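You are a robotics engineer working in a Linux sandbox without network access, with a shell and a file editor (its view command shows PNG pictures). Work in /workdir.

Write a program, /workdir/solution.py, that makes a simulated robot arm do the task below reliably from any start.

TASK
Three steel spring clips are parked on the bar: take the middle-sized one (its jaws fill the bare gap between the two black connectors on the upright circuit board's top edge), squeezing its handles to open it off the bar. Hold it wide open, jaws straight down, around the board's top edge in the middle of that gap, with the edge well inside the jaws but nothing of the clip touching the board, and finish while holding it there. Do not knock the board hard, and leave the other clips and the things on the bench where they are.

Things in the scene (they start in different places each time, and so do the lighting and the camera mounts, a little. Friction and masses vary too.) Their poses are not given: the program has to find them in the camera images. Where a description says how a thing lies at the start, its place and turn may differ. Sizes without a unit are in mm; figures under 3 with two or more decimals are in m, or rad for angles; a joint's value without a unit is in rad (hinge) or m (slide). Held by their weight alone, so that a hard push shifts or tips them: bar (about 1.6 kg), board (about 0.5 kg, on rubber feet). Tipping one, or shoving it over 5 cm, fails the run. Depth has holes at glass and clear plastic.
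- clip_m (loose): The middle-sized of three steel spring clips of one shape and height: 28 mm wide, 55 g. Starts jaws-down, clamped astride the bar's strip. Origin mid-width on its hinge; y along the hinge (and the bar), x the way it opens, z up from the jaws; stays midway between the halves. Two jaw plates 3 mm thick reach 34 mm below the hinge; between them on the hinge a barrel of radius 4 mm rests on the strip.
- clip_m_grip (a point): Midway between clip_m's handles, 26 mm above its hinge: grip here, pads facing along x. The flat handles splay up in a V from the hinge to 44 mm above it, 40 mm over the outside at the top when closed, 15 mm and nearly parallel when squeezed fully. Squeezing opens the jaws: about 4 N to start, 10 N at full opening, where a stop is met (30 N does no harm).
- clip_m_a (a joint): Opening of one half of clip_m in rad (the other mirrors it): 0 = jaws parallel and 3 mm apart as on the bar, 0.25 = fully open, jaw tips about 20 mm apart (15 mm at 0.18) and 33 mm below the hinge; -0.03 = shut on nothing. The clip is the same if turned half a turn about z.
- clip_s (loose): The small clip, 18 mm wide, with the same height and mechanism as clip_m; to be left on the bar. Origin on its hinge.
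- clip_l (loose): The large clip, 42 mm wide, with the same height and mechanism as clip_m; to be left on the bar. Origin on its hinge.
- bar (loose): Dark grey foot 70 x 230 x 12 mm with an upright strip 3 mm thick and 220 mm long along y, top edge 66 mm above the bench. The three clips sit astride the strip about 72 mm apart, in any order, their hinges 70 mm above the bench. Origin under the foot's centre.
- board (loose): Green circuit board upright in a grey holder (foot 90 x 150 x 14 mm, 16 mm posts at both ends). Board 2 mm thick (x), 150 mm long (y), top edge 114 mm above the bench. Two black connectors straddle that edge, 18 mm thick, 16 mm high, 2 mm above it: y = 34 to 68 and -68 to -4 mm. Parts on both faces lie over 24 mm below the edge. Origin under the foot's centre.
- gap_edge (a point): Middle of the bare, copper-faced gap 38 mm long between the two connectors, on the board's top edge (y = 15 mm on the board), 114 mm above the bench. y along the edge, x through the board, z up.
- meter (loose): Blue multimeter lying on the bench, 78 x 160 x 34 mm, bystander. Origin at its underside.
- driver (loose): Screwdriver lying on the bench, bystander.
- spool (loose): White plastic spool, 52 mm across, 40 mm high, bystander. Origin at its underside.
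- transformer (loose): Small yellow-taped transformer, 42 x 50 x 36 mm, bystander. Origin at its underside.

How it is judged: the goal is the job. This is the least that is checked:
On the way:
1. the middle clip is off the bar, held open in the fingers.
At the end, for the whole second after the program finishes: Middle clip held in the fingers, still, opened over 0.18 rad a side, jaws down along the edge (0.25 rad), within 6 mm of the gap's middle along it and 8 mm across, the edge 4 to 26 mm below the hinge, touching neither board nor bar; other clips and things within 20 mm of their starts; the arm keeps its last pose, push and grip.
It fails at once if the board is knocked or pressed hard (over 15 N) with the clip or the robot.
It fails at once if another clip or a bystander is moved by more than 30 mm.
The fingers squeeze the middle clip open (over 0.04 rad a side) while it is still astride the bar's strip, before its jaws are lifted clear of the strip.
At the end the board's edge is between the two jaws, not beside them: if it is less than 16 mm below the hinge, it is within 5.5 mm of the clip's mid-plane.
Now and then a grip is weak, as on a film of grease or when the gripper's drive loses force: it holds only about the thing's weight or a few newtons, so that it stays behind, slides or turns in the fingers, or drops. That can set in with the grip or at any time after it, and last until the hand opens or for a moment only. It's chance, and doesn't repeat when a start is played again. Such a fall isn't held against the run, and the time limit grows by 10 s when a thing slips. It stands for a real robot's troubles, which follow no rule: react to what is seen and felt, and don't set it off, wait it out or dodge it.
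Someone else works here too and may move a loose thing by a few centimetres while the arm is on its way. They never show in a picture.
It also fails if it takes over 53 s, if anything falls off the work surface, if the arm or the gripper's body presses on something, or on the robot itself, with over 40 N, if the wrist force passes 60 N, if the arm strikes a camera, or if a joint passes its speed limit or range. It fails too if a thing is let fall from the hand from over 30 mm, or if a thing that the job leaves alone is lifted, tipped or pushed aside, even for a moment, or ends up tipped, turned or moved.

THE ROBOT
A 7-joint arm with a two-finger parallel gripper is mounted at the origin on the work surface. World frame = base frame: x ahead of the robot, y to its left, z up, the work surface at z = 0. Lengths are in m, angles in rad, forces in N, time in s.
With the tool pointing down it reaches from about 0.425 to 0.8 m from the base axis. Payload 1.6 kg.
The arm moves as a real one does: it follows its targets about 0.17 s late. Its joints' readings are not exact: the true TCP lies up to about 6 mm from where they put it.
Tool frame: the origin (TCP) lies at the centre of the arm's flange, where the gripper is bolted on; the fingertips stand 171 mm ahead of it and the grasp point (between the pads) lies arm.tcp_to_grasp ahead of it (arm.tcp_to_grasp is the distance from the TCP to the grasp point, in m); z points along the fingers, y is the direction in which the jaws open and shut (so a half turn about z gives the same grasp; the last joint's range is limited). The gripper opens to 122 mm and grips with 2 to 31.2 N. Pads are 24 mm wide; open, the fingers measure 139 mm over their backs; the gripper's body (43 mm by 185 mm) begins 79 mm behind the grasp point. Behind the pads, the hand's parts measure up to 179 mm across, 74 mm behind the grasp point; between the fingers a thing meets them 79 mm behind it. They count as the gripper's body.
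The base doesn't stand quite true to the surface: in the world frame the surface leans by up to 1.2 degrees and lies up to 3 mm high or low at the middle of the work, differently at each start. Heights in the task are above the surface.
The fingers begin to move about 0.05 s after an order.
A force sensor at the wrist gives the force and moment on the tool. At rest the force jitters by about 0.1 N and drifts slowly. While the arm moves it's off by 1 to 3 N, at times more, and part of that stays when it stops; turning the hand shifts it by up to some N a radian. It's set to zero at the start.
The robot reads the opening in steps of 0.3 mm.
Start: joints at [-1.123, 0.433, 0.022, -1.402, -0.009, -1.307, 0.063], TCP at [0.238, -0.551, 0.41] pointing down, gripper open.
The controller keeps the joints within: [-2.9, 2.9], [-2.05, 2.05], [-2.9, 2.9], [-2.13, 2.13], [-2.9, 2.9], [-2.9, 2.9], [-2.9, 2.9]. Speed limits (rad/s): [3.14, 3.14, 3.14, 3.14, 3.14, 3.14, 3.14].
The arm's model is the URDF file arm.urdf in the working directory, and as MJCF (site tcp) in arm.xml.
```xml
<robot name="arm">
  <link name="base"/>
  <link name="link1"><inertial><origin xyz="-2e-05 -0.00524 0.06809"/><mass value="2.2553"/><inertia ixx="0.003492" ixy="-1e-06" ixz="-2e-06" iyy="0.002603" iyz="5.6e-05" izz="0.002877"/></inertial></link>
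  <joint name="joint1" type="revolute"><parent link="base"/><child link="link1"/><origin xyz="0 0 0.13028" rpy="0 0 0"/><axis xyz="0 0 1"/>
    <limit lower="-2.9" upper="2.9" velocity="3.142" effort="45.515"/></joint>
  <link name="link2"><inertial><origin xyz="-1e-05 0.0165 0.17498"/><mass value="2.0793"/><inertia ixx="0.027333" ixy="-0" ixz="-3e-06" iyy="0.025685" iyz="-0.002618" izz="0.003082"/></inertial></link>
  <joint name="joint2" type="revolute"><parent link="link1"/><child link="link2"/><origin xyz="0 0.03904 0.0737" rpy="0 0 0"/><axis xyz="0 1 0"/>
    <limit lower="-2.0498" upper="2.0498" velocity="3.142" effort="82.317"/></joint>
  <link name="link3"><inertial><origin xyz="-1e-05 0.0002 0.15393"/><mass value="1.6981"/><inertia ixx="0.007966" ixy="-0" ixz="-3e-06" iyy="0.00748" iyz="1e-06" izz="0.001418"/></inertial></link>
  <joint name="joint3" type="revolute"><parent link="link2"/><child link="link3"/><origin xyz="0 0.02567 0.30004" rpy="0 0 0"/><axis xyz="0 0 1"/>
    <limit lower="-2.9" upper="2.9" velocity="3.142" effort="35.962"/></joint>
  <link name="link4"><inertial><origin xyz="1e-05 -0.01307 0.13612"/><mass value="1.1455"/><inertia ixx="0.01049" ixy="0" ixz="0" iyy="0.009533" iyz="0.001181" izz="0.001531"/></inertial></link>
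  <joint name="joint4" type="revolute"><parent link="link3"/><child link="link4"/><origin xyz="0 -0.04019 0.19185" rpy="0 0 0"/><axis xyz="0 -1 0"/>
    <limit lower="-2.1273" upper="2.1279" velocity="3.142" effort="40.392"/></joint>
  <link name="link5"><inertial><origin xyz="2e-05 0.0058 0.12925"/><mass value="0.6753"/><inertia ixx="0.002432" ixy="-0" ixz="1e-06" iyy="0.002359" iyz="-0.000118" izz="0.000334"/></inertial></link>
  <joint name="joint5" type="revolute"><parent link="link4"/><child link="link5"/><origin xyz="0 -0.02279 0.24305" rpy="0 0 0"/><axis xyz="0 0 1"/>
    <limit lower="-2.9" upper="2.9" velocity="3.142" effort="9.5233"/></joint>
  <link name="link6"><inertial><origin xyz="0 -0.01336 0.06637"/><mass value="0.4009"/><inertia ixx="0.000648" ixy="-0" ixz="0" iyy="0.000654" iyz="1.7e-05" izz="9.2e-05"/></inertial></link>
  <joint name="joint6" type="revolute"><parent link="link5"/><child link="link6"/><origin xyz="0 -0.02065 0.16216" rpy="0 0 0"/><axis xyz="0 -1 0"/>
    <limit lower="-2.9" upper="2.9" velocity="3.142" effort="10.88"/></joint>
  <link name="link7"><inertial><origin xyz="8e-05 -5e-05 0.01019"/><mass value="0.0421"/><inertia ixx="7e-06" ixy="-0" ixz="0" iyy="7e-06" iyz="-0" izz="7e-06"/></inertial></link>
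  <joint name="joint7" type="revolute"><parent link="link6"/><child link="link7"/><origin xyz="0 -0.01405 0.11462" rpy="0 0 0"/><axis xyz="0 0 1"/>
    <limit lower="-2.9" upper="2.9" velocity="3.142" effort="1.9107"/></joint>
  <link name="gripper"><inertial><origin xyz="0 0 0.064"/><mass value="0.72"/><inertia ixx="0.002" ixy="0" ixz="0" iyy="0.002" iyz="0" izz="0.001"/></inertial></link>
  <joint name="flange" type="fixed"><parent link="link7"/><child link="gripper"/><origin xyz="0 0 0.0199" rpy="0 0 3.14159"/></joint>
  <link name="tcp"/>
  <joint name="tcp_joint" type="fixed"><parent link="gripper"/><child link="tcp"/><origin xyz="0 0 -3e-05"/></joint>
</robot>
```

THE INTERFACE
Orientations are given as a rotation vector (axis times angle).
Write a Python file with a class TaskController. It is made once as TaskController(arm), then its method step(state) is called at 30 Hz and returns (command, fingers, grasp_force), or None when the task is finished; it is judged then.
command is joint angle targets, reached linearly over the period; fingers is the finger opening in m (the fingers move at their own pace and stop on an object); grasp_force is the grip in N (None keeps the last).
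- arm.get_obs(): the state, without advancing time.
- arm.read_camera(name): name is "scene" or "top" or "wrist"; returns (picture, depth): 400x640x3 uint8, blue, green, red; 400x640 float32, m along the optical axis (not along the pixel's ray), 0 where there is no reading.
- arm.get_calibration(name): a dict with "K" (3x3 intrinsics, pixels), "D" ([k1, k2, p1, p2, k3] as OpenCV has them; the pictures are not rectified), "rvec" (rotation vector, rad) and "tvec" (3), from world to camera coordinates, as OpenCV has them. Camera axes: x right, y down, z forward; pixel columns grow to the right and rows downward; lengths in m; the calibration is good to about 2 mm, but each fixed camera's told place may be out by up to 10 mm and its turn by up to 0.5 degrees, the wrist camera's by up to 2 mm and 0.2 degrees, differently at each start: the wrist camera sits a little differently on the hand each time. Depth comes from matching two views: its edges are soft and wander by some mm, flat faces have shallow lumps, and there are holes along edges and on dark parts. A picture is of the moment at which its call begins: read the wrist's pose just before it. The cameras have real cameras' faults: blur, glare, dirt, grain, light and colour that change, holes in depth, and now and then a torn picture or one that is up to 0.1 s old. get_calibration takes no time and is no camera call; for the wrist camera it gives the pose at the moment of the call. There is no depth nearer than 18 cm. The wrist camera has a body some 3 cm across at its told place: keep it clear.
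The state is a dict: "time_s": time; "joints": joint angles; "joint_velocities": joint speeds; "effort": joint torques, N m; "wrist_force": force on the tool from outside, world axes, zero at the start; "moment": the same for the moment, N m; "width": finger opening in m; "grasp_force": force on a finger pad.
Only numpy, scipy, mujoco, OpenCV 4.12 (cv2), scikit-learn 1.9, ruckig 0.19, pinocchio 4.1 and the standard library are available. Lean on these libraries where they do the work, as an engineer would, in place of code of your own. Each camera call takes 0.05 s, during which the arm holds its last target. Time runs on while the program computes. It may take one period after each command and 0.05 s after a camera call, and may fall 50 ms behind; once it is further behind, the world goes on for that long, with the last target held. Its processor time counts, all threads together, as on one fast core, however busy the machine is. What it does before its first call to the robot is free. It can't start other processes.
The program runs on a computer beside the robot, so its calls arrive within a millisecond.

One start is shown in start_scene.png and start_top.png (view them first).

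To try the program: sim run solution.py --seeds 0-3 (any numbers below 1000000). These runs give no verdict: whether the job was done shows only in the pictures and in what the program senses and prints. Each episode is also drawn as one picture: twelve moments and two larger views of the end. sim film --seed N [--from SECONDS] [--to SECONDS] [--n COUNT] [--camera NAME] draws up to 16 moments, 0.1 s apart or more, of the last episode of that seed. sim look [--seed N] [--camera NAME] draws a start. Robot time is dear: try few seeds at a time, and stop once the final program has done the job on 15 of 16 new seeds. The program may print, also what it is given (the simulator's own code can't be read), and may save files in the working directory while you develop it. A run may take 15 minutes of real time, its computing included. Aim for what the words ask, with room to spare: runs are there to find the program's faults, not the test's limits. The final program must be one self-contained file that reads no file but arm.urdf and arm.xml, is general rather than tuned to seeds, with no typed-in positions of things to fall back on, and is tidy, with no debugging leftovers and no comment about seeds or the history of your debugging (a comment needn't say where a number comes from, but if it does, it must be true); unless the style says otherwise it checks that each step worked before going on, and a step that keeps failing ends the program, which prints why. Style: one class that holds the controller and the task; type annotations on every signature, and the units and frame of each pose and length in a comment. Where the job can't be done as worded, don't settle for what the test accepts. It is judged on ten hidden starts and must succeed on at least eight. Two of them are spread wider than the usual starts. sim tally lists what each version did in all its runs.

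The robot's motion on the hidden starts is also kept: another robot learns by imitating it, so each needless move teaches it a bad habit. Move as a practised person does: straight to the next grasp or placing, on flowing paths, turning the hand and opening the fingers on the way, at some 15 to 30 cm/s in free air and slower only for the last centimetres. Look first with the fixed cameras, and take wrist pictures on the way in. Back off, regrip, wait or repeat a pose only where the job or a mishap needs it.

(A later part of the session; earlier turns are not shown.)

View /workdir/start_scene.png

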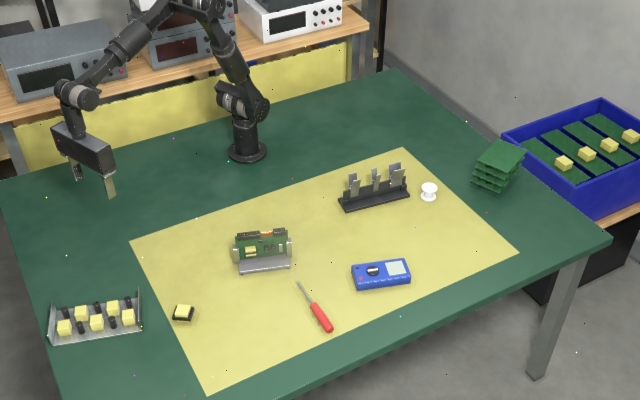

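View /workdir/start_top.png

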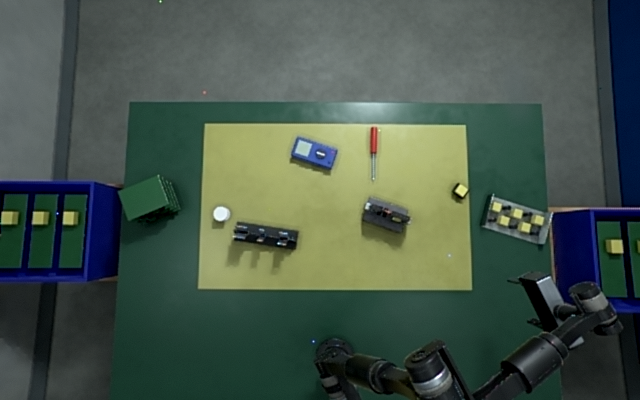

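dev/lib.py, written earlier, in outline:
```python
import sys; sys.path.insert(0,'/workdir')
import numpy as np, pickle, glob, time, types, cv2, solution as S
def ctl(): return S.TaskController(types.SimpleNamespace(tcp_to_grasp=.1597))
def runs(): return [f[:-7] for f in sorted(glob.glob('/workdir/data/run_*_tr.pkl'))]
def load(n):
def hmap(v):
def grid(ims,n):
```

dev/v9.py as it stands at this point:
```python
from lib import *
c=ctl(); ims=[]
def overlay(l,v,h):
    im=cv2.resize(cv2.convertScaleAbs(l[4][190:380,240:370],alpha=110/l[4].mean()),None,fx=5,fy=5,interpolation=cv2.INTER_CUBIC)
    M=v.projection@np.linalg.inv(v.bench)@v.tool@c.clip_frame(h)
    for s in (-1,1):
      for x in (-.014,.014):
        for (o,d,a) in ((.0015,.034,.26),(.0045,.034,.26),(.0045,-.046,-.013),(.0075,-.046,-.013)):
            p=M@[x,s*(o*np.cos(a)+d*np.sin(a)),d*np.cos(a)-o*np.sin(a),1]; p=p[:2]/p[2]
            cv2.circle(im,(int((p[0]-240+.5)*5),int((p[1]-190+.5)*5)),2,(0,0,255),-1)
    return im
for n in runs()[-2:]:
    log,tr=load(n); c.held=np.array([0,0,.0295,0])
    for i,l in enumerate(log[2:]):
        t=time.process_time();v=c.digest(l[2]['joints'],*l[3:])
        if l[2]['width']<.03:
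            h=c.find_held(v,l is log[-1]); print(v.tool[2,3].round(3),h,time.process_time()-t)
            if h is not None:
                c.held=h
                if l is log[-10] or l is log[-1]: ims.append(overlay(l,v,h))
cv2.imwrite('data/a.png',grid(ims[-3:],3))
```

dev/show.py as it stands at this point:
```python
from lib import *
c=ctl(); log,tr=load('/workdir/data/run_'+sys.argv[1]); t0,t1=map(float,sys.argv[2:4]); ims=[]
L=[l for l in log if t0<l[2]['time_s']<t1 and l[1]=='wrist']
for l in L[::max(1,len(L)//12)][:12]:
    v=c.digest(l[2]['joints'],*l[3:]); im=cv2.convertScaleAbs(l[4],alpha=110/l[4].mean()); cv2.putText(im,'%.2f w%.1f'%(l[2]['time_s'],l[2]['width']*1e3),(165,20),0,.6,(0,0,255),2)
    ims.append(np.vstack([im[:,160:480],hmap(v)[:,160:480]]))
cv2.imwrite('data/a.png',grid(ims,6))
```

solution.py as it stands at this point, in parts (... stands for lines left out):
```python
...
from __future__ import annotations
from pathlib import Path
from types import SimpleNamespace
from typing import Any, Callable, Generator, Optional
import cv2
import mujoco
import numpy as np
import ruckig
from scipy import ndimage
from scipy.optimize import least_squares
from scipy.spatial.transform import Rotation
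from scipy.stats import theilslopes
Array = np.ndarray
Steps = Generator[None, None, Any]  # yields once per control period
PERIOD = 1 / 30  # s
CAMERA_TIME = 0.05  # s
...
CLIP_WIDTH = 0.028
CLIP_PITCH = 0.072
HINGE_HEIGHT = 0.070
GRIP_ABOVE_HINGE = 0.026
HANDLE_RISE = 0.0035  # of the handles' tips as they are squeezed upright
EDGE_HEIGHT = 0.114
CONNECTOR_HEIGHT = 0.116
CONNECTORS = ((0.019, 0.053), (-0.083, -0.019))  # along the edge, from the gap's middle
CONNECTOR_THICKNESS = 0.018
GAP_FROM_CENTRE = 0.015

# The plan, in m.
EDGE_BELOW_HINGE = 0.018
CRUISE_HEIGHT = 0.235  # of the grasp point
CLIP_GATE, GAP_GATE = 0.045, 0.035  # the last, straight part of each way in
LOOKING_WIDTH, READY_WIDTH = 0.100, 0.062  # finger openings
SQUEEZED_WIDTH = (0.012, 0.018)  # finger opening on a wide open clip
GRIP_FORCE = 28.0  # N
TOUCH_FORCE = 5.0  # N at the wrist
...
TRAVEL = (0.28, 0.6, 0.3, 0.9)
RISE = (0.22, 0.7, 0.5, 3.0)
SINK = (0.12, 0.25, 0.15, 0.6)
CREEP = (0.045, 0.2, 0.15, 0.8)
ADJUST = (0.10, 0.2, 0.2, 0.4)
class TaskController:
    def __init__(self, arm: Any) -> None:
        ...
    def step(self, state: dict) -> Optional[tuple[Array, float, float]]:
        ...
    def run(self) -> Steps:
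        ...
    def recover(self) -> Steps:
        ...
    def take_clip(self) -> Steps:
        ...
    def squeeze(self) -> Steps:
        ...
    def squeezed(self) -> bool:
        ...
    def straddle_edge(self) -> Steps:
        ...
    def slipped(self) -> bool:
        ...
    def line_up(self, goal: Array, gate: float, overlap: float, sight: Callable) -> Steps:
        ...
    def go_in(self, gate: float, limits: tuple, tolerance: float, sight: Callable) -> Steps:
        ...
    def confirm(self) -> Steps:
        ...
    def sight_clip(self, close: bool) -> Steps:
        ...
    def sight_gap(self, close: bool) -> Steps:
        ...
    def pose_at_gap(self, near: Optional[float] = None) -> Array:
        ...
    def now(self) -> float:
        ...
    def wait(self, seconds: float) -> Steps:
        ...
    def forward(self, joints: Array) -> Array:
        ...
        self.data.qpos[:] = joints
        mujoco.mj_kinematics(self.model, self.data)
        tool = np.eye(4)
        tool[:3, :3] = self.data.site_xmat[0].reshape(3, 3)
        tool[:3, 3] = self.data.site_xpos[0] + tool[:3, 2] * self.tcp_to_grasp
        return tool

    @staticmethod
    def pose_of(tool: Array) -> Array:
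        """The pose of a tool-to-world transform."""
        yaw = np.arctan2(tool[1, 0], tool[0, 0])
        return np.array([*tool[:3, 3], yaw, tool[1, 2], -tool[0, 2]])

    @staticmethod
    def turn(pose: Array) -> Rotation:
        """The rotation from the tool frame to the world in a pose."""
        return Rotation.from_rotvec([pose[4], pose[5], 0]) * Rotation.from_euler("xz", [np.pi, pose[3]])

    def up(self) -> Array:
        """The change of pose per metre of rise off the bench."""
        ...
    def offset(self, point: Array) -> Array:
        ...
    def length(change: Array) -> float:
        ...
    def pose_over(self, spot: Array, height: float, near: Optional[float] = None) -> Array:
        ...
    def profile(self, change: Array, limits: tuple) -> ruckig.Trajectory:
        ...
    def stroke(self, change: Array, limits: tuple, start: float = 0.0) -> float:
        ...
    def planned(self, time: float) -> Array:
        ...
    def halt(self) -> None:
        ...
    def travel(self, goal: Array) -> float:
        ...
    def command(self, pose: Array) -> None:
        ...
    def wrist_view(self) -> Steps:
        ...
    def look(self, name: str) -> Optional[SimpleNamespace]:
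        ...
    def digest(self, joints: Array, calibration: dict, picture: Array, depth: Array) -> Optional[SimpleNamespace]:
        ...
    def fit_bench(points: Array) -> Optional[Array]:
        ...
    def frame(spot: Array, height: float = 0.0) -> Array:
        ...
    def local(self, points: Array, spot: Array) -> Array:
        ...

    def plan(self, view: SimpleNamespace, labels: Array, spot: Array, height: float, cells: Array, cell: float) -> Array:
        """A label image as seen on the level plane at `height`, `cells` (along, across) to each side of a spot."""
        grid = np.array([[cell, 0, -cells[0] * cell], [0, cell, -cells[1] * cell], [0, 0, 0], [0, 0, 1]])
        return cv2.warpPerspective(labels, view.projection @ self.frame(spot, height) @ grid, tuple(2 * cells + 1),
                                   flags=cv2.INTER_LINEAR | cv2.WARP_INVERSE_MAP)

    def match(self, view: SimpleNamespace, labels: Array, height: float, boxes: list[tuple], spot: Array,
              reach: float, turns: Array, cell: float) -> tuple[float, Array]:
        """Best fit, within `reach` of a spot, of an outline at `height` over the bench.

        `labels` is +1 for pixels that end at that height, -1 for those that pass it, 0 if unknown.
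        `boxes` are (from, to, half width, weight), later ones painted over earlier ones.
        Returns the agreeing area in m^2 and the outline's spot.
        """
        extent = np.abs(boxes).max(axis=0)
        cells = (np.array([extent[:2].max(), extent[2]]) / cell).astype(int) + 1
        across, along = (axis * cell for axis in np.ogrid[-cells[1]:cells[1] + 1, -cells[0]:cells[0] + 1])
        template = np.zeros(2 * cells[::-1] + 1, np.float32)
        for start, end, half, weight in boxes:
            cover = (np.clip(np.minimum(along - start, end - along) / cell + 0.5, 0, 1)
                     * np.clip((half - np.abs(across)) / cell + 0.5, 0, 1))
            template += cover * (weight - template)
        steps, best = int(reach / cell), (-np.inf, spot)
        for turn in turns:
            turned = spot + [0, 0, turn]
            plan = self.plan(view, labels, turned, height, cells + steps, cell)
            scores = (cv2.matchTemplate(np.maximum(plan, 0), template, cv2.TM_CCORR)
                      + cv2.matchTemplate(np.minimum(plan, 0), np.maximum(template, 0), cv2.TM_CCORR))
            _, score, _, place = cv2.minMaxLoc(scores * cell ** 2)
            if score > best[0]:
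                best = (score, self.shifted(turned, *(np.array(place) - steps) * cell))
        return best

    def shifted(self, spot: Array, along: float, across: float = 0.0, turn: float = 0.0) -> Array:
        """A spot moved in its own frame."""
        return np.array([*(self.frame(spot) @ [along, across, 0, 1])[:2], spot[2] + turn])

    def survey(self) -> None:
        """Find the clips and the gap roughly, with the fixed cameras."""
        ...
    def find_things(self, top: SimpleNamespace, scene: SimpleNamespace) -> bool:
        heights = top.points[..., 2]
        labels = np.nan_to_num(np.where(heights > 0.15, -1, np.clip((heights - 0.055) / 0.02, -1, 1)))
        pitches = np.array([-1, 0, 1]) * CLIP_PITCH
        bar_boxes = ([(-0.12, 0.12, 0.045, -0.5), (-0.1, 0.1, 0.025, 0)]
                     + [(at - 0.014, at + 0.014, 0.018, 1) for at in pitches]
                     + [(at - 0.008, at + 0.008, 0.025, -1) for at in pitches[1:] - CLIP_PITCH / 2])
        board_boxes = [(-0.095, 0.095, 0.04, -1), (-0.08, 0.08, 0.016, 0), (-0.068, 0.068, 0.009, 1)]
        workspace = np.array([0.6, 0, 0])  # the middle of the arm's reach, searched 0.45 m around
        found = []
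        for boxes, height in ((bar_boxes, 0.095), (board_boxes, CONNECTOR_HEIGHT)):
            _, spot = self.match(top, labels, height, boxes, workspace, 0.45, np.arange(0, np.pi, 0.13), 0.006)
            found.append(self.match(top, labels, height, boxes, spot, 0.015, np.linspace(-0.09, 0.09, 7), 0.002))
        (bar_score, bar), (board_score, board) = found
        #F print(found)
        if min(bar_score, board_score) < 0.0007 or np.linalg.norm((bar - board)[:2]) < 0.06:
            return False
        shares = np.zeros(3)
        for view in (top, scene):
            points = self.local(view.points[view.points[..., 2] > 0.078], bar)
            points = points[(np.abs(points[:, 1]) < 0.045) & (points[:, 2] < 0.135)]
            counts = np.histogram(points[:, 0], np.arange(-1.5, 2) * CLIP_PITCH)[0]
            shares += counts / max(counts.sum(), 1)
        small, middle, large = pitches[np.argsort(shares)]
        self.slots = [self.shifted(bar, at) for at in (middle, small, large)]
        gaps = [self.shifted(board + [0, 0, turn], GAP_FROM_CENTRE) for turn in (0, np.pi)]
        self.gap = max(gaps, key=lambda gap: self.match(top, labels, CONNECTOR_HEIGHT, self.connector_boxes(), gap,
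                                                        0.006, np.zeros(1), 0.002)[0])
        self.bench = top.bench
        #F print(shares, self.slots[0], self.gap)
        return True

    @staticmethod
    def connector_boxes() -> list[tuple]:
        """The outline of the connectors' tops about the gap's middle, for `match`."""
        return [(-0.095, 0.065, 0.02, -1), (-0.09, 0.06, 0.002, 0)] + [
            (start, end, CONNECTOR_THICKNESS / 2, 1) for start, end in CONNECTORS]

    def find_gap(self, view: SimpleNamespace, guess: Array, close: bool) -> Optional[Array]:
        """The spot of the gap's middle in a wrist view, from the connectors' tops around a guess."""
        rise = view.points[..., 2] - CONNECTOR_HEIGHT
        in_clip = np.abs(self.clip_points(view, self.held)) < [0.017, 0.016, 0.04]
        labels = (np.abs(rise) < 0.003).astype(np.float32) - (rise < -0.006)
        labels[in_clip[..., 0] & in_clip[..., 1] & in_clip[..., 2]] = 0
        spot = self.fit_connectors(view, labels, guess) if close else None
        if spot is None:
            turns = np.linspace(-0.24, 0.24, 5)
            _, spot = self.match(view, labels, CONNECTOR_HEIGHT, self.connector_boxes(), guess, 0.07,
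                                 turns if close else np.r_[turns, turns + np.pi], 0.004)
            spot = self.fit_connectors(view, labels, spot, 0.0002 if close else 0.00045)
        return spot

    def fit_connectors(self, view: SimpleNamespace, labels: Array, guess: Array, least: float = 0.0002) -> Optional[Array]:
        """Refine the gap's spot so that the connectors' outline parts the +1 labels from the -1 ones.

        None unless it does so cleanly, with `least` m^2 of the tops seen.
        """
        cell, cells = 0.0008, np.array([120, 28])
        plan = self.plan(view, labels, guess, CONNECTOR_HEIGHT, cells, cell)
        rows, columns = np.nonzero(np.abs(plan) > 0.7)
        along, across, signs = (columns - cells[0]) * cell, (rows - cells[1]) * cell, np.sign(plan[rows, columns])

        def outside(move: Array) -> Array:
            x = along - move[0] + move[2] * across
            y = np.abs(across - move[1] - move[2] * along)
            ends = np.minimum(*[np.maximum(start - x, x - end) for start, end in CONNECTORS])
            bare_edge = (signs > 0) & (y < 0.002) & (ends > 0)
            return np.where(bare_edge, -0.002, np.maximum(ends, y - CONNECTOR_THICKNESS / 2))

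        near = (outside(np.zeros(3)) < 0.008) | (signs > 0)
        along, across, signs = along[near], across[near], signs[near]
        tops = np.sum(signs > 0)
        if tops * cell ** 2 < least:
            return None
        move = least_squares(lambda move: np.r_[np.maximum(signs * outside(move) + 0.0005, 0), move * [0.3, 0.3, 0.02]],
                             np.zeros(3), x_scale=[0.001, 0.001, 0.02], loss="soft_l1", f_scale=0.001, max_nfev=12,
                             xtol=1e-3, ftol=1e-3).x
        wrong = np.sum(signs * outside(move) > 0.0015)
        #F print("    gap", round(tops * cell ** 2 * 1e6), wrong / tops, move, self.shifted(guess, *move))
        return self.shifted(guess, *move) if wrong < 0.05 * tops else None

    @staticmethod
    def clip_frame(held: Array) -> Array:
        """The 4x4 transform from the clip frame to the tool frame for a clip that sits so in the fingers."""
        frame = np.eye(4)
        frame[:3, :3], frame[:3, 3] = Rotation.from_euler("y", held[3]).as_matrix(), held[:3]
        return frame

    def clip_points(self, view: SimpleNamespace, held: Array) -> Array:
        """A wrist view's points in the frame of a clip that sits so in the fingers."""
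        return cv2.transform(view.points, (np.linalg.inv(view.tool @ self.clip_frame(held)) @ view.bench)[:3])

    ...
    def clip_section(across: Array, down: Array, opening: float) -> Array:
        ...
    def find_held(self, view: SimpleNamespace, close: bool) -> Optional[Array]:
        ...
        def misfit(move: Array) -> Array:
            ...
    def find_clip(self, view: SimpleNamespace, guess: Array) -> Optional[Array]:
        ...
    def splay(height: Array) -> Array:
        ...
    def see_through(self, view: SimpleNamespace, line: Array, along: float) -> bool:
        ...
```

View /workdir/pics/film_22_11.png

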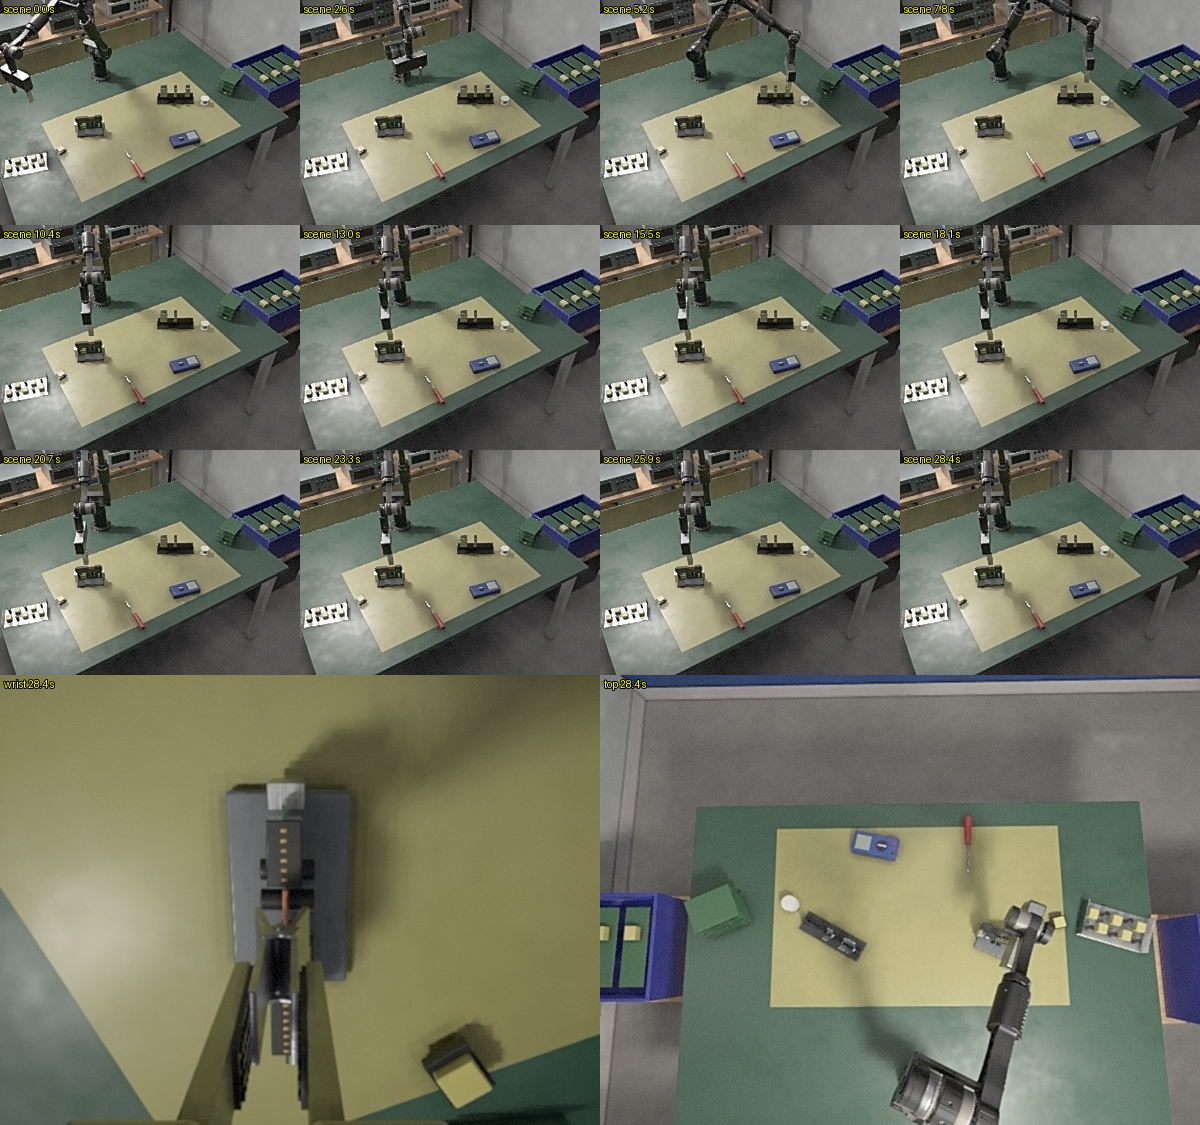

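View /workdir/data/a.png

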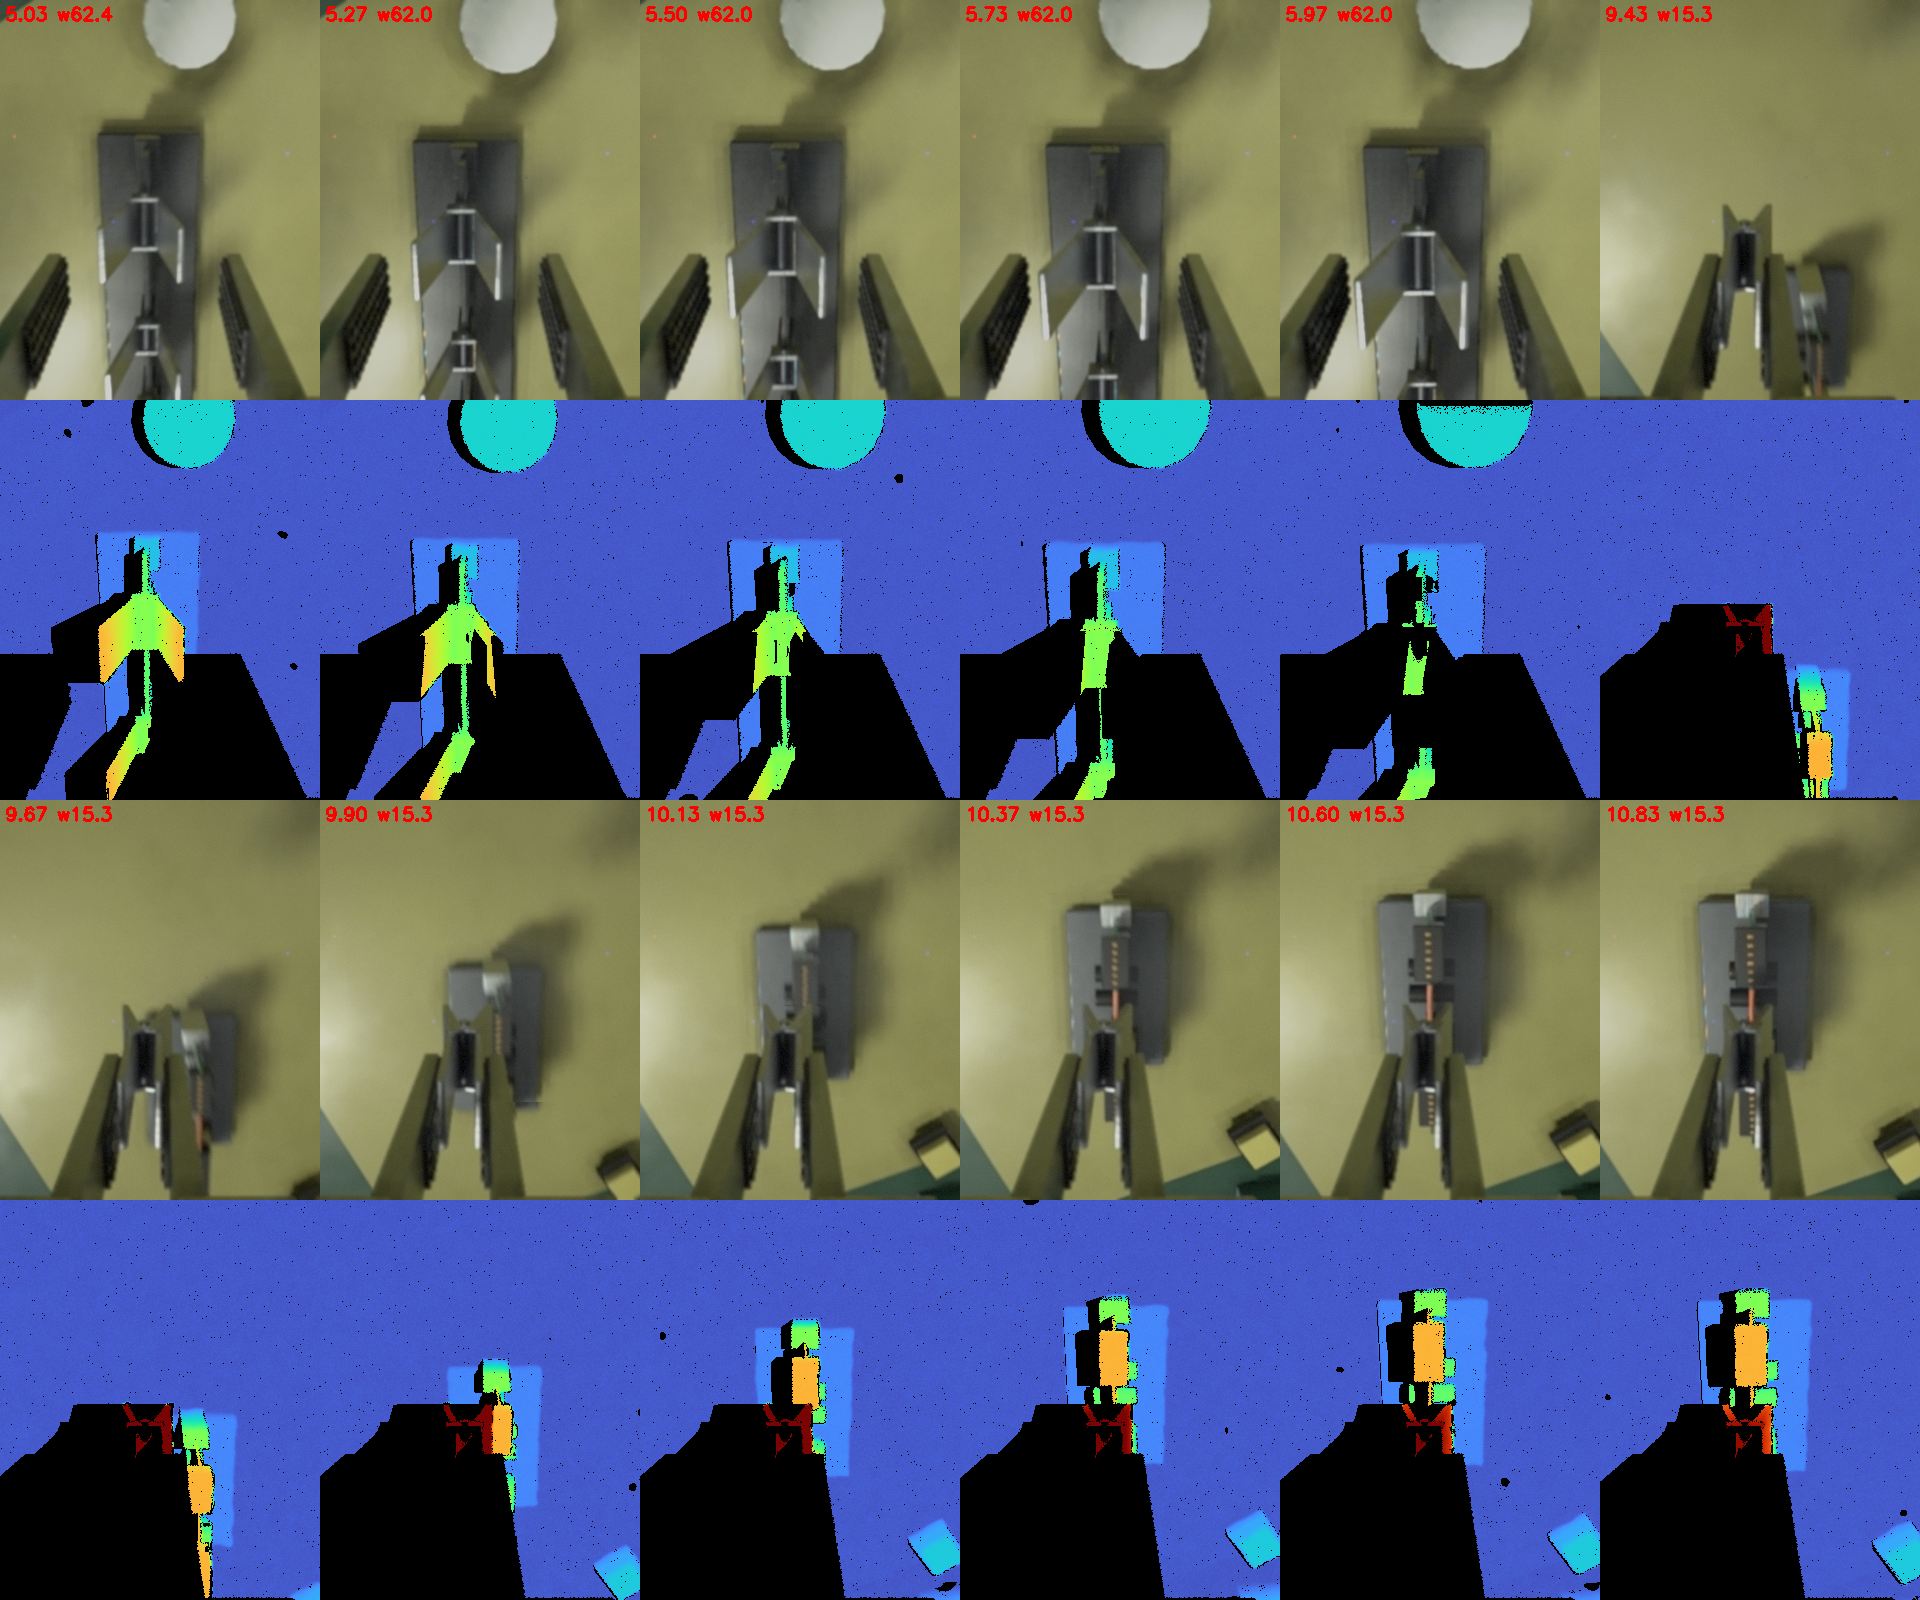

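```bash
cd /workdir; python3 - <<'E'
s=open('solution.py').read()
a=s.index('    def match('); b=s.index('    def shifted(')
s=s[:a]+'''    def match(self, view: SimpleNamespace, layers: list[tuple], spot: Array, reach: float, turns: Array,
              cell: float) -> tuple[float, Array]:
        """Best fit of a thing's outlines within `reach` of a spot: the agreeing area (m^2) and its spot.

        A layer is (labels, height, boxes). The labels are +1 for pixels that end at that height, -1 for
        those that pass it, 0 if unknown. The boxes are (from, to, half width, weight), painted in turn.
        """
        extent = np.abs([box for layer in layers for box in layer[2]]).max(axis=0)
        cells = (np.array([extent[:2].max(), extent[2]]) / cell).astype(int) + 1
        across, along = (axis * cell for axis in np.ogrid[-cells[1]:cells[1] + 1, -cells[0]:cells[0] + 1])
        templates = np.zeros((len(layers), *(2 * cells[::-1] + 1)), np.float32)
        for template, (_, _, boxes) in zip(templates, layers):
            for start, end, half, weight in boxes:
                cover = (np.clip(np.minimum(along - start, end - along) / cell + 0.5, 0, 1)
                         * np.clip((half - np.abs(across)) / cell + 0.5, 0, 1))
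                template += cover * (weight - template)
        steps, best = int(reach / cell), (-np.inf, spot)
        for turn in turns:
            turned, scores = spot + [0, 0, turn], 0
            for template, (labels, height, _) in zip(templates, layers):
                plan = self.plan(view, labels, turned, height, cells + steps, cell)
                scores += (cv2.matchTemplate(np.maximum(plan, 0), template, cv2.TM_CCORR)
                           + cv2.matchTemplate(np.minimum(plan, 0), np.maximum(template, 0), cv2.TM_CCORR))
            _, score, _, place = cv2.minMaxLoc(scores * cell ** 2)
            if score > best[0]:
                best = (score, self.shifted(turned, *(np.array(place) - steps) * cell))
        return best

'''+s[b:]
s=s.replace('''            _, spot = self.match(top, labels, height, boxes, workspace, 0.45, np.arange(0, np.pi, 0.13), 0.006)
            found.append(self.match(top, labels, height, boxes, spot, 0.015,''','''            _, spot = self.match(top, [(labels, height, boxes)], workspace, 0.45, np.arange(0, np.pi, 0.13), 0.006)
            found.append(self.match(top, [(labels, height, boxes)], spot, 0.015,''')
s=s.replace('''        self.gap = max(gaps, key=lambda gap: self.match(top, labels, CONNECTOR_HEIGHT, self.connector_boxes(), gap,
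                                                        0.006, np.zeros(1), 0.002)[0])''','''        layers = [(labels, CONNECTOR_HEIGHT, CONNECTOR_BOXES)]
        self.gap = max(gaps, key=lambda gap: self.match(top, layers, gap, 0.006, np.zeros(1), 0.002)[0])''')
a=s.index('    @staticmethod\n    def connector_boxes('); b=s.index('    @staticmethod\n    def clip_frame(')
s=s[:a]+'''    def find_gap(self, view: SimpleNamespace, guess: Array, close: bool) -> Optional[Array]:
        """The spot of the gap's middle in a wrist view, from the connectors' tops and the holder's foot."""
        heights, clip = view.points[..., 2], np.abs(self.clip_points(view, self.held))
        tops = (np.abs(heights - CONNECTOR_HEIGHT) < 0.003).astype(np.float32) - (heights < CONNECTOR_HEIGHT - 0.006)
        tops[(clip[..., 0] < 0.017) & (clip[..., 1] < 0.016) & (clip[..., 2] < 0.04)] = 0
        foot = (np.abs(heights - FOOT_HEIGHT) < 0.004).astype(np.float32) - (heights < 0.005)
        layers = [(tops, CONNECTOR_HEIGHT, CONNECTOR_BOXES), (foot, FOOT_HEIGHT, FOOT_BOXES)]
        spot = self.fit_outlines(view, layers, guess) if close else None
        if spot is None:
            turns = np.linspace(-0.2, 0.2, 5)
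            _, spot = self.match(view, layers, guess, 0.07, turns if close else np.r_[turns, turns + np.pi], 0.005)
            spot = self.fit_outlines(view, layers, spot)
        return spot

    def fit_outlines(self, view: SimpleNamespace, layers: list[tuple], guess: Array) -> Optional[Array]:
        """Refine a spot so that the layers' boxes of positive weight part the +1 labels from the -1 ones.

        None unless enough of each layer is seen and they do so cleanly.
        """
        cell, cells = 0.001, np.array([102, 56])

        def outside(boxes: Array, along: Array, across: Array, move: Array) -> Array:
            x = along - move[0] + move[2] * across
            y = np.abs(across - move[1] - move[2] * along)
            return np.min([np.maximum(np.maximum(start - x, x - end), y - half) for start, end, half in boxes], axis=0)

        samples = []
        for labels, height, boxes in layers:
            boxes = [box[:3] for box in boxes if box[3] > 0]
            plan = self.plan(view, labels, guess, height, cells, cell)
            rows, columns = np.nonzero(np.abs(plan) > 0.7)
            along, across, signs = (columns - cells[0]) * cell, (rows - cells[1]) * cell, np.sign(plan[rows, columns])
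            distance = outside(boxes, along, across, np.zeros(3))
            near = np.abs(distance) < 0.009
            if np.sum(signs[near] > 0) * cell ** 2 < 0.00015:
                return None
            samples.append((boxes, along[near], across[near], signs[near]))

        def trespass(move: Array) -> list[Array]:
            return [signs * outside(boxes, along, across, move) for boxes, along, across, signs in samples]

        move = least_squares(lambda move: np.maximum(np.concatenate(trespass(move)) + 0.0005, 0), np.zeros(3),
                             x_scale=[0.001, 0.001, 0.02], loss="soft_l1", f_scale=0.001, max_nfev=10,
                             xtol=1e-3, ftol=1e-2).x
        wrong = max(np.sum(depth > 0.0015) / np.sum(sample[3] > 0) for depth, sample in zip(trespass(move), samples))
        #F print("    gap", [np.sum(sample[3] > 0) for sample in samples], round(wrong, 3), move)
        return self.shifted(guess, *move) if wrong < 0.05 else None

'''+s[b:]
s=s.replace('''CONNECTORS = ((0.019, 0.053), (-0.083, -0.019))  # along the edge, from the gap's middle
CONNECTOR_THICKNESS = 0.018
GAP_FROM_CENTRE = 0.015
''','''FOOT_HEIGHT = 0.014  # of the board's holder
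GAP_FROM_CENTRE = 0.015
# Outlines about the gap's middle, as (from, to, half width, weight): a margin, then what is solid.
CONNECTOR_BOXES = [(-0.095, 0.065, 0.02, -1), (-0.09, 0.06, 0.001, 1), (0.019, 0.053, 0.009, 1), (-0.083, -0.019, 0.009, 1)]
FOOT_BOXES = [(-0.098, 0.068, 0.053, -0.3), (-0.09, 0.06, 0.045, 0.3)]
''')
open('solution.py','w').write(s)
E
cat > dev/v9.py <<'E'
from lib import *
import importlib.util
src=open('solution.py').read()
for k in (sys.argv[2] if len(sys.argv)>2 else ''): src=src.replace('#%s '%k,'')
ns={'__file__':'/workdir/solution.py'}; exec(compile(src,'s','exec'),ns); c=ns['TaskController'](types.SimpleNamespace(tcp_to_grasp=.1597))
for n in sys.argv[1].split(','):
    log,tr=load('/workdir/data/run_'+n); c.find_things(*[c.digest(l[2]['joints'],*l[3:]) for l in log[:2]]); print('==',n,c.gap)
    c.held=np.array([0,0,.0295,0])
    for l in [l for l in log[2:] if l[2]['width']<.03][:34]:
        t=time.process_time();v=c.digest(l[2]['joints'],*l[3:]); close=v.tool[2,3]<.19
        h=c.find_held(v,close); t1=time.process_time(); g=c.find_gap(v,c.gap,close); print(v.tool[2,3].round(3),h,g,round(t1-t,3),round(time.process_time()-t1,3))
        if g is not None: c.gap=g
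        if h is not None: c.held=h
E
python3 dev/v9.py 17807085,17540254 F | grep -v '  n '
```

```text
[(0.002032006159424782, array([0.4617, 0.2899, 1.04  ])), (0.001866028062067926, array([ 0.4349, -0.2667,  1.17  ]))]
[1.0896 0.3297 0.5806] [0.4982 0.352  1.04  ] [ 0.4407 -0.2529  1.17  ]
== 17807085 [ 0.4407 -0.2529  1.17  ]
    gap [np.int64(545), np.int64(1513)] 0.028 [ 0.0012  0.0008 -0.0197]
0.242 [ 0.001   0.0018  0.0299 -0.0274] [ 0.4523 -0.2619  1.1503] 0.049 0.062
    gap [np.int64(749), np.int64(1632)] 0.018 [-0.001   0.      0.0004]
0.243 [ 0.0011  0.0018  0.0296 -0.04  ] [ 0.4519 -0.2628  1.1507] 0.036 0.058
    gap [np.int64(779), np.int64(1594)] 0.011 [-0.0007 -0.0001  0.0034]
0.244 [ 0.0011  0.002   0.0298 -0.0335] [ 0.4517 -0.2634  1.1541] 0.036 0.058
    gap [np.int64(422), np.int64(1918)] 0.015 [-0.0003 -0.0005 -0.0031]
0.245 [ 0.0013  0.0018  0.0298 -0.0414] [ 0.4521 -0.2639  1.151 ] 0.036 0.061
    gap [np.int64(377), np.int64(1923)] 0.003 [-0.0003  0.0001 -0.0061]
0.245 [ 0.0018  0.0018  0.0296 -0.0728] [ 0.4519 -0.2641  1.1449] 0.037 0.062
    gap [np.int64(310), np.int64(1881)] 0.003 [-0.0021  0.0011  0.0063]
0.244 [ 0.0023  0.0016  0.0295 -0.1044] [ 0.4504 -0.2768  1.1512] 0.039 0.065
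    gap [np.int64(485), np.int64(2351)] 0.0 [ 0.0014 -0.0014  0.    ]
0.241 [ 0.0018  0.0018  0.0297 -0.0624] [ 0.4517 -0.2649  1.1512] 0.038 0.067
    gap [np.int64(512), np.int64(2319)] 0.064 [-0.0003 -0.0005 -0.0015]
0.234 [ 0.0007  0.0018  0.0301 -0.0153] None 0.035 0.06
    gap [np.int64(532), np.int64(2363)] 0.09 [-0.0001 -0.0006  0.0012]
0.227 [ 0.0015  0.0018  0.0297 -0.0629] None 0.037 0.064
    gap [np.int64(529), np.int64(2259)] 0.102 [ 0.0001 -0.0006  0.0016]
0.22 [ 0.0011  0.0018  0.0298 -0.0385] None 0.034 0.062
    gap [np.int64(543), np.int64(2249)] 0.0 [-0.0002 -0.0001  0.005 ]
0.211 [ 0.0007  0.0018  0.03   -0.0199] [ 0.4518 -0.2651  1.1562] 0.034 0.063
    gap [np.int64(530), np.int64(2146)] 0.085 [ 0.     -0.001  -0.0039]
0.204 [ 0.0006  0.0018  0.03   -0.0076] None 0.034 0.061
    gap [np.int64(536), np.int64(2121)] 0.078 [-0.     -0.0008 -0.001 ]
0.2 [ 0.0006  0.0018  0.0299 -0.0136] None 0.034 0.065
    gap [np.int64(562), np.int64(2080)] 0.002 [ 0.0003  0.0002 -0.0049]
0.197 [ 0.0009  0.0018  0.0299 -0.0329] [ 0.4517 -0.2648  1.1513] 0.034 0.06
    gap [np.int64(536), np.int64(2099)] 0.078 [ 0.0001 -0.0005  0.0016]
0.196 [ 0.0009  0.0017  0.0298 -0.0247] None 0.034 0.062
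    gap [np.int64(548), np.int64(2090)] 0.071 [-0.     -0.0005  0.0025]
0.195 [ 0.0015  0.0016  0.0297 -0.06  ] None 0.035 0.067
    gap [np.int64(552), np.int64(2082)] 0.062 [-0.0002 -0.0003  0.0048]
0.195 [ 0.0009  0.0019  0.0298 -0.0324] None 0.039 0.066
    gap [np.int64(550), np.int64(2088)] 0.056 [ 0.     -0.0005  0.0003]
0.195 [ 0.0009  0.0017  0.0299 -0.0263] None 0.038 0.064
    gap [np.int64(540), np.int64(2081)] 0.07 [-0.0002 -0.0006  0.0013]
0.195 [ 0.0009  0.0018  0.0298 -0.029 ] None 0.038 0.068
    gap [np.int64(542), np.int64(2097)] 0.074 [-0.0001 -0.0002  0.0076]
0.195 [ 0.0011  0.0017  0.0298 -0.0329] None 0.038 0.067
    gap [np.int64(545), np.int64(2095)] 0.064 [-0.     -0.0005  0.0018]
0.195 [ 0.0008  0.0018  0.0298 -0.0194] None 0.036 0.064
    gap [np.int64(559), np.int64(2107)] 0.003 [ 0.0001 -0.0003  0.0042]
0.195 [ 0.0011  0.0017  0.0298 -0.0444] [ 0.452  -0.2648  1.1555] 0.036 0.062
    gap [np.int64(543), np.int64(2040)] 0.079 [-0.0001 -0.0008 -0.0027]
0.195 [ 0.0014  0.0018  0.0296 -0.0586] None 0.036 0.069
    gap [np.int64(537), np.int64(2091)] 0.071 [ 0.0004 -0.0007  0.0001]
0.195 [ 0.001   0.002   0.0298 -0.0284] None 0.038 0.069
    gap [np.int64(549), np.int64(2050)] 0.086 [-0.     -0.0008 -0.0003]
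0.195 [ 0.0007  0.0019  0.0299 -0.0132] None 0.035 0.063
    gap [np.int64(545), np.int64(1991)] 0.081 [ 0.0004 -0.0008 -0.0002]
0.195 [ 0.0008  0.0018  0.0299 -0.0264] None 0.037 0.066
    gap [np.int64(558), np.int64(2071)] 0.004 [-0.0001  0.0004 -0.0015]
0.195 [ 0.0008  0.0018  0.0298 -0.0218] [ 0.4515 -0.2648  1.154 ] 0.037 0.061
    gap [np.int64(550), np.int64(2100)] 0.076 [ 0.0001 -0.0002  0.0001]
0.195 [ 0.0012  0.0018  0.0296 -0.0444] None 0.036 0.056
    gap [np.int64(550), np.int64(2076)] 0.078 [ 0.0003 -0.0003  0.0013]
0.195 [ 0.0011  0.0018  0.0298 -0.039 ] None 0.034 0.058
    gap [np.int64(541), np.int64(2076)] 0.083 [ 0.0001 -0.0004  0.0003]
0.195 [ 0.001   0.0018  0.0297 -0.0344] None 0.035 0.06
    gap [np.int64(550), np.int64(2073)] 0.078 [-0.     -0.0005 -0.0018]
0.195 [ 0.0007  0.0017  0.0299 -0.0174] None 0.038 0.06
    gap [np.int64(538), np.int64(2119)] 0.08 [-0.0001 -0.0005 -0.0028]
0.195 [ 0.0008  0.0018  0.0298 -0.0223] None 0.039 0.061
    gap [np.int64(523), np.int64(2150)] 0.08 [-0.0001 -0.0001  0.0024]
0.195 [ 0.0017  0.0017  0.0296 -0.0694] None 0.039 0.061
    gap [np.int64(562), np.int64(2006)] 0.002 [ 0.     -0.0005  0.0008]
0.194 [ 0.0009  0.0018  0.0298 -0.0291] [ 0.452  -0.2649  1.1548] 0.036 0.064
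[(0.001973071601241827, array([ 0.485 , -0.1815,  1.89  ])), (0.0020377959590405226, array([0.6322, 0.0775, 2.02  ]))]
[0.2957 0.5513 1.153 ] [ 0.485  -0.1815  1.89  ] [0.6257 0.091  2.02  ]
== 17540254 [0.6257 0.091  2.02  ]
    gap [np.int64(1185), np.int64(707)] 0.04 [-0.0011 -0.0027 -0.0036]
0.236 [-0.0013  0.002   0.0287 -0.0373] [0.6172 0.0802 2.0164] 0.037 0.061
    gap [np.int64(1181), np.int64(747)] 0.027 [0.0003 0.0004 0.0028]
0.236 [-0.0017  0.0019  0.0287 -0.0122] [0.6167 0.0802 2.0192] 0.036 0.059
    gap [np.int64(1173), np.int64(768)] 0.013 [ 0.0004 -0.0001 -0.0012]
0.235 [-0.0016  0.002   0.0285 -0.0229] [0.6166 0.0807 2.018 ] 0.035 0.063
    gap [np.int64(1154), np.int64(1011)] 0.012 [0.0003 0.0003 0.0058]
0.235 [-0.0009  0.002   0.0285 -0.0658] [0.6162 0.0808 2.0238] 0.036 0.062
    gap [np.int64(1138), np.int64(1132)] 0.005 [ 0.0001 -0.0003 -0.0042]
0.234 [-0.0017  0.002   0.0289 -0.017 ] [0.6164 0.0811 2.0196] 0.038 0.065
    gap [np.int64(1135), np.int64(1286)] 0.001 [0.0005 0.0002 0.0022]
0.233 [-0.001   0.002   0.0288 -0.0552] [0.616  0.0814 2.0218] 0.038 0.064
    gap [np.int64(1100), np.int64(1417)] 0.001 [-0.0004 -0.0005 -0.0041]
0.23 [-0.001   0.0018  0.0287 -0.0536] [0.6166 0.0813 2.0176] 0.037 0.071
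    gap [np.int64(1077), np.int64(1868)] 0.003 [0.0005 0.0002 0.0044]
0.225 [-0.0021  0.002   0.0287  0.0018] [0.6162 0.0817 2.022 ] 0.038 0.068
    gap [np.int64(1049), np.int64(2096)] 0.001 [-0.0003 -0.0005 -0.0014]
0.219 [-0.0022  0.0019  0.029   0.0041] [0.6168 0.0816 2.0206] 0.038 0.073
    gap [np.int64(1039), np.int64(2250)] 0.0 [0.0004 0.0004 0.0035]
0.213 [-0.0012  0.0019  0.0286 -0.0464] [0.6163 0.0818 2.0241] 0.039 0.072
    gap [np.int64(1030), np.int64(2296)] 0.0 [-0.0001 -0.0004 -0.0049]
0.209 [-0.0018  0.0019  0.0287 -0.0105] [0.6167 0.0818 2.0192] 0.037 0.07
    gap [np.int64(1369), np.int64(2606)] 0.002 [-0.0015 -0.0033 -0.0007]
0.202 [-0.0012  0.0019  0.0287 -0.0488] [0.5978 0.0711 2.0186] 0.037 0.082
    gap [np.int64(1313), np.int64(2651)] 0.0 [ 0.0003  0.0003 -0.0016]
0.191 [-0.0013  0.002   0.0285 -0.0425] [0.5974 0.0713 2.017 ] 0.037 0.074
    gap [np.int64(1290), np.int64(2645)] 0.0 [-0.0004 -0.0002  0.0034]
0.191 [-0.0018  0.0018  0.0287 -0.0046] [0.5978 0.071  2.0204] 0.039 0.074
    gap [np.int64(1279), np.int64(2703)] 0.0 [ 0.0003  0.0001 -0.0043]
0.191 [-0.0016  0.0019  0.0288 -0.0172] [0.5975 0.0713 2.0161] 0.038 0.076
    gap [np.int64(1215), np.int64(2640)] 0.001 [-0.0001 -0.0001  0.0059]
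0.19 [-0.0012  0.0019  0.0286 -0.0451] [0.5977 0.0712 2.022 ] 0.04 0.075
    gap [np.int64(1129), np.int64(2656)] 0.001 [ 0.0002  0.0002 -0.0021]
0.189 [-0.0012  0.0019  0.0287 -0.0451] [0.5974 0.0713 2.02  ] 0.036 0.027
    gap [np.int64(1069), np.int64(2699)] 0.0 [-0.0005  0.0001 -0.    ]
0.19 [-0.0014  0.002   0.0289 -0.0492] [0.5975 0.0708 2.02  ] 0.037 0.076
    gap [np.int64(1038), np.int64(2680)] 0.0 [ 0.0001 -0.0004 -0.0003]
0.192 [-0.0011  0.002   0.0285 -0.0488] [0.5978 0.071  2.0196] 0.039 0.073
    gap [np.int64(1042), np.int64(2547)] 0.0 [ 0.0003  0.0004 -0.0002]
0.193 [-0.0012  0.0021  0.0284 -0.0335] [0.5972 0.0712 2.0195] 0.039 0.068
    gap [np.int64(1035), np.int64(2279)] 0.0 [-0.0004 -0.0004  0.0012]
0.194 [-0.0021  0.002   0.0285  0.0008] [0.5978 0.071  2.0206] 0.037 0.064
    gap [np.int64(1034), np.int64(2132)] 0.0 [ 0.0004  0.0001 -0.0023]
0.194 [-0.0012  0.0019  0.0289 -0.0386] [0.5975 0.0712 2.0184] 0.036 0.065
    gap [np.int64(1035), np.int64(2032)] 0.0 [ 0.0001 -0.      0.0009]
0.194 [-0.0017  0.0019  0.0287 -0.0223] [0.5975 0.0713 2.0193] 0.036 0.06
    gap [np.int64(1040), np.int64(2060)] 0.0 [-0.0001  0.0003  0.006 ]
0.193 [-0.0018  0.0019  0.0289 -0.0009] [0.5973 0.0711 2.0253] 0.035 0.069
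    gap [np.int64(1033), np.int64(1983)] 0.0 [-0.0002 -0.0004 -0.0038]
0.192 [-0.0019  0.0019  0.0287 -0.0081] [0.5977 0.0711 2.0215] 0.035 0.067
    gap [np.int64(1035), np.int64(1949)] 0.0 [0.0001 0.0004 0.0023]
0.189 [-0.0019  0.0019  0.0288 -0.0081] [0.5973 0.071  2.0238] 0.037 0.027
    gap [np.int64(1050), np.int64(1840)] 0.0 [-0.0002 -0.0004 -0.0034]
0.187 [-0.0019  0.0019  0.0288 -0.0081] [0.5977 0.071  2.0204] 0.036 0.03
    gap [np.int64(1048), np.int64(1811)] 0.0 [ 0.0004  0.0003 -0.0019]
0.18 [-0.0019  0.002   0.0287 -0.0081] [0.5973 0.0713 2.0185] 0.034 0.025
    gap [np.int64(1038), np.int64(1690)] 0.002 [-0.0005 -0.0004  0.0014]
0.174 [-0.0019  0.002   0.0287 -0.0081] [0.5978 0.071  2.0199] 0.031 0.025
    gap [np.int64(1050), np.int64(1682)] 0.0 [0.0005 0.0003 0.    ]
0.167 [-0.0019  0.002   0.0285 -0.0081] [0.5973 0.0713 2.0199] 0.033 0.025
    gap [np.int64(952), np.int64(1602)] 0.0 [ 0.0004 -0.0005 -0.0002]
0.163 [-0.0019  0.0021  0.0286 -0.0081] [0.5976 0.0718 2.0197] 0.027 0.025
    gap [np.int64(816), np.int64(1661)] 0.0 [-0.0003  0.0004  0.0029]
0.16 [-0.0019  0.0021  0.0286 -0.0081] [0.5974 0.0714 2.0225] 0.024 0.024
    gap [np.int64(772), np.int64(1650)] 0.001 [ 0.0003 -0.0001 -0.004 ]
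0.159 [-0.0019  0.002   0.0287 -0.0081] [0.5974 0.0717 2.0186] 0.027 0.021
    gap [np.int64(755), np.int64(1628)] 0.0 [-0.0001 -0.0001  0.0043]
0.159 [-0.0019  0.0021  0.0287 -0.0081] [0.5976 0.0716 2.0228] 0.028 0.025
```

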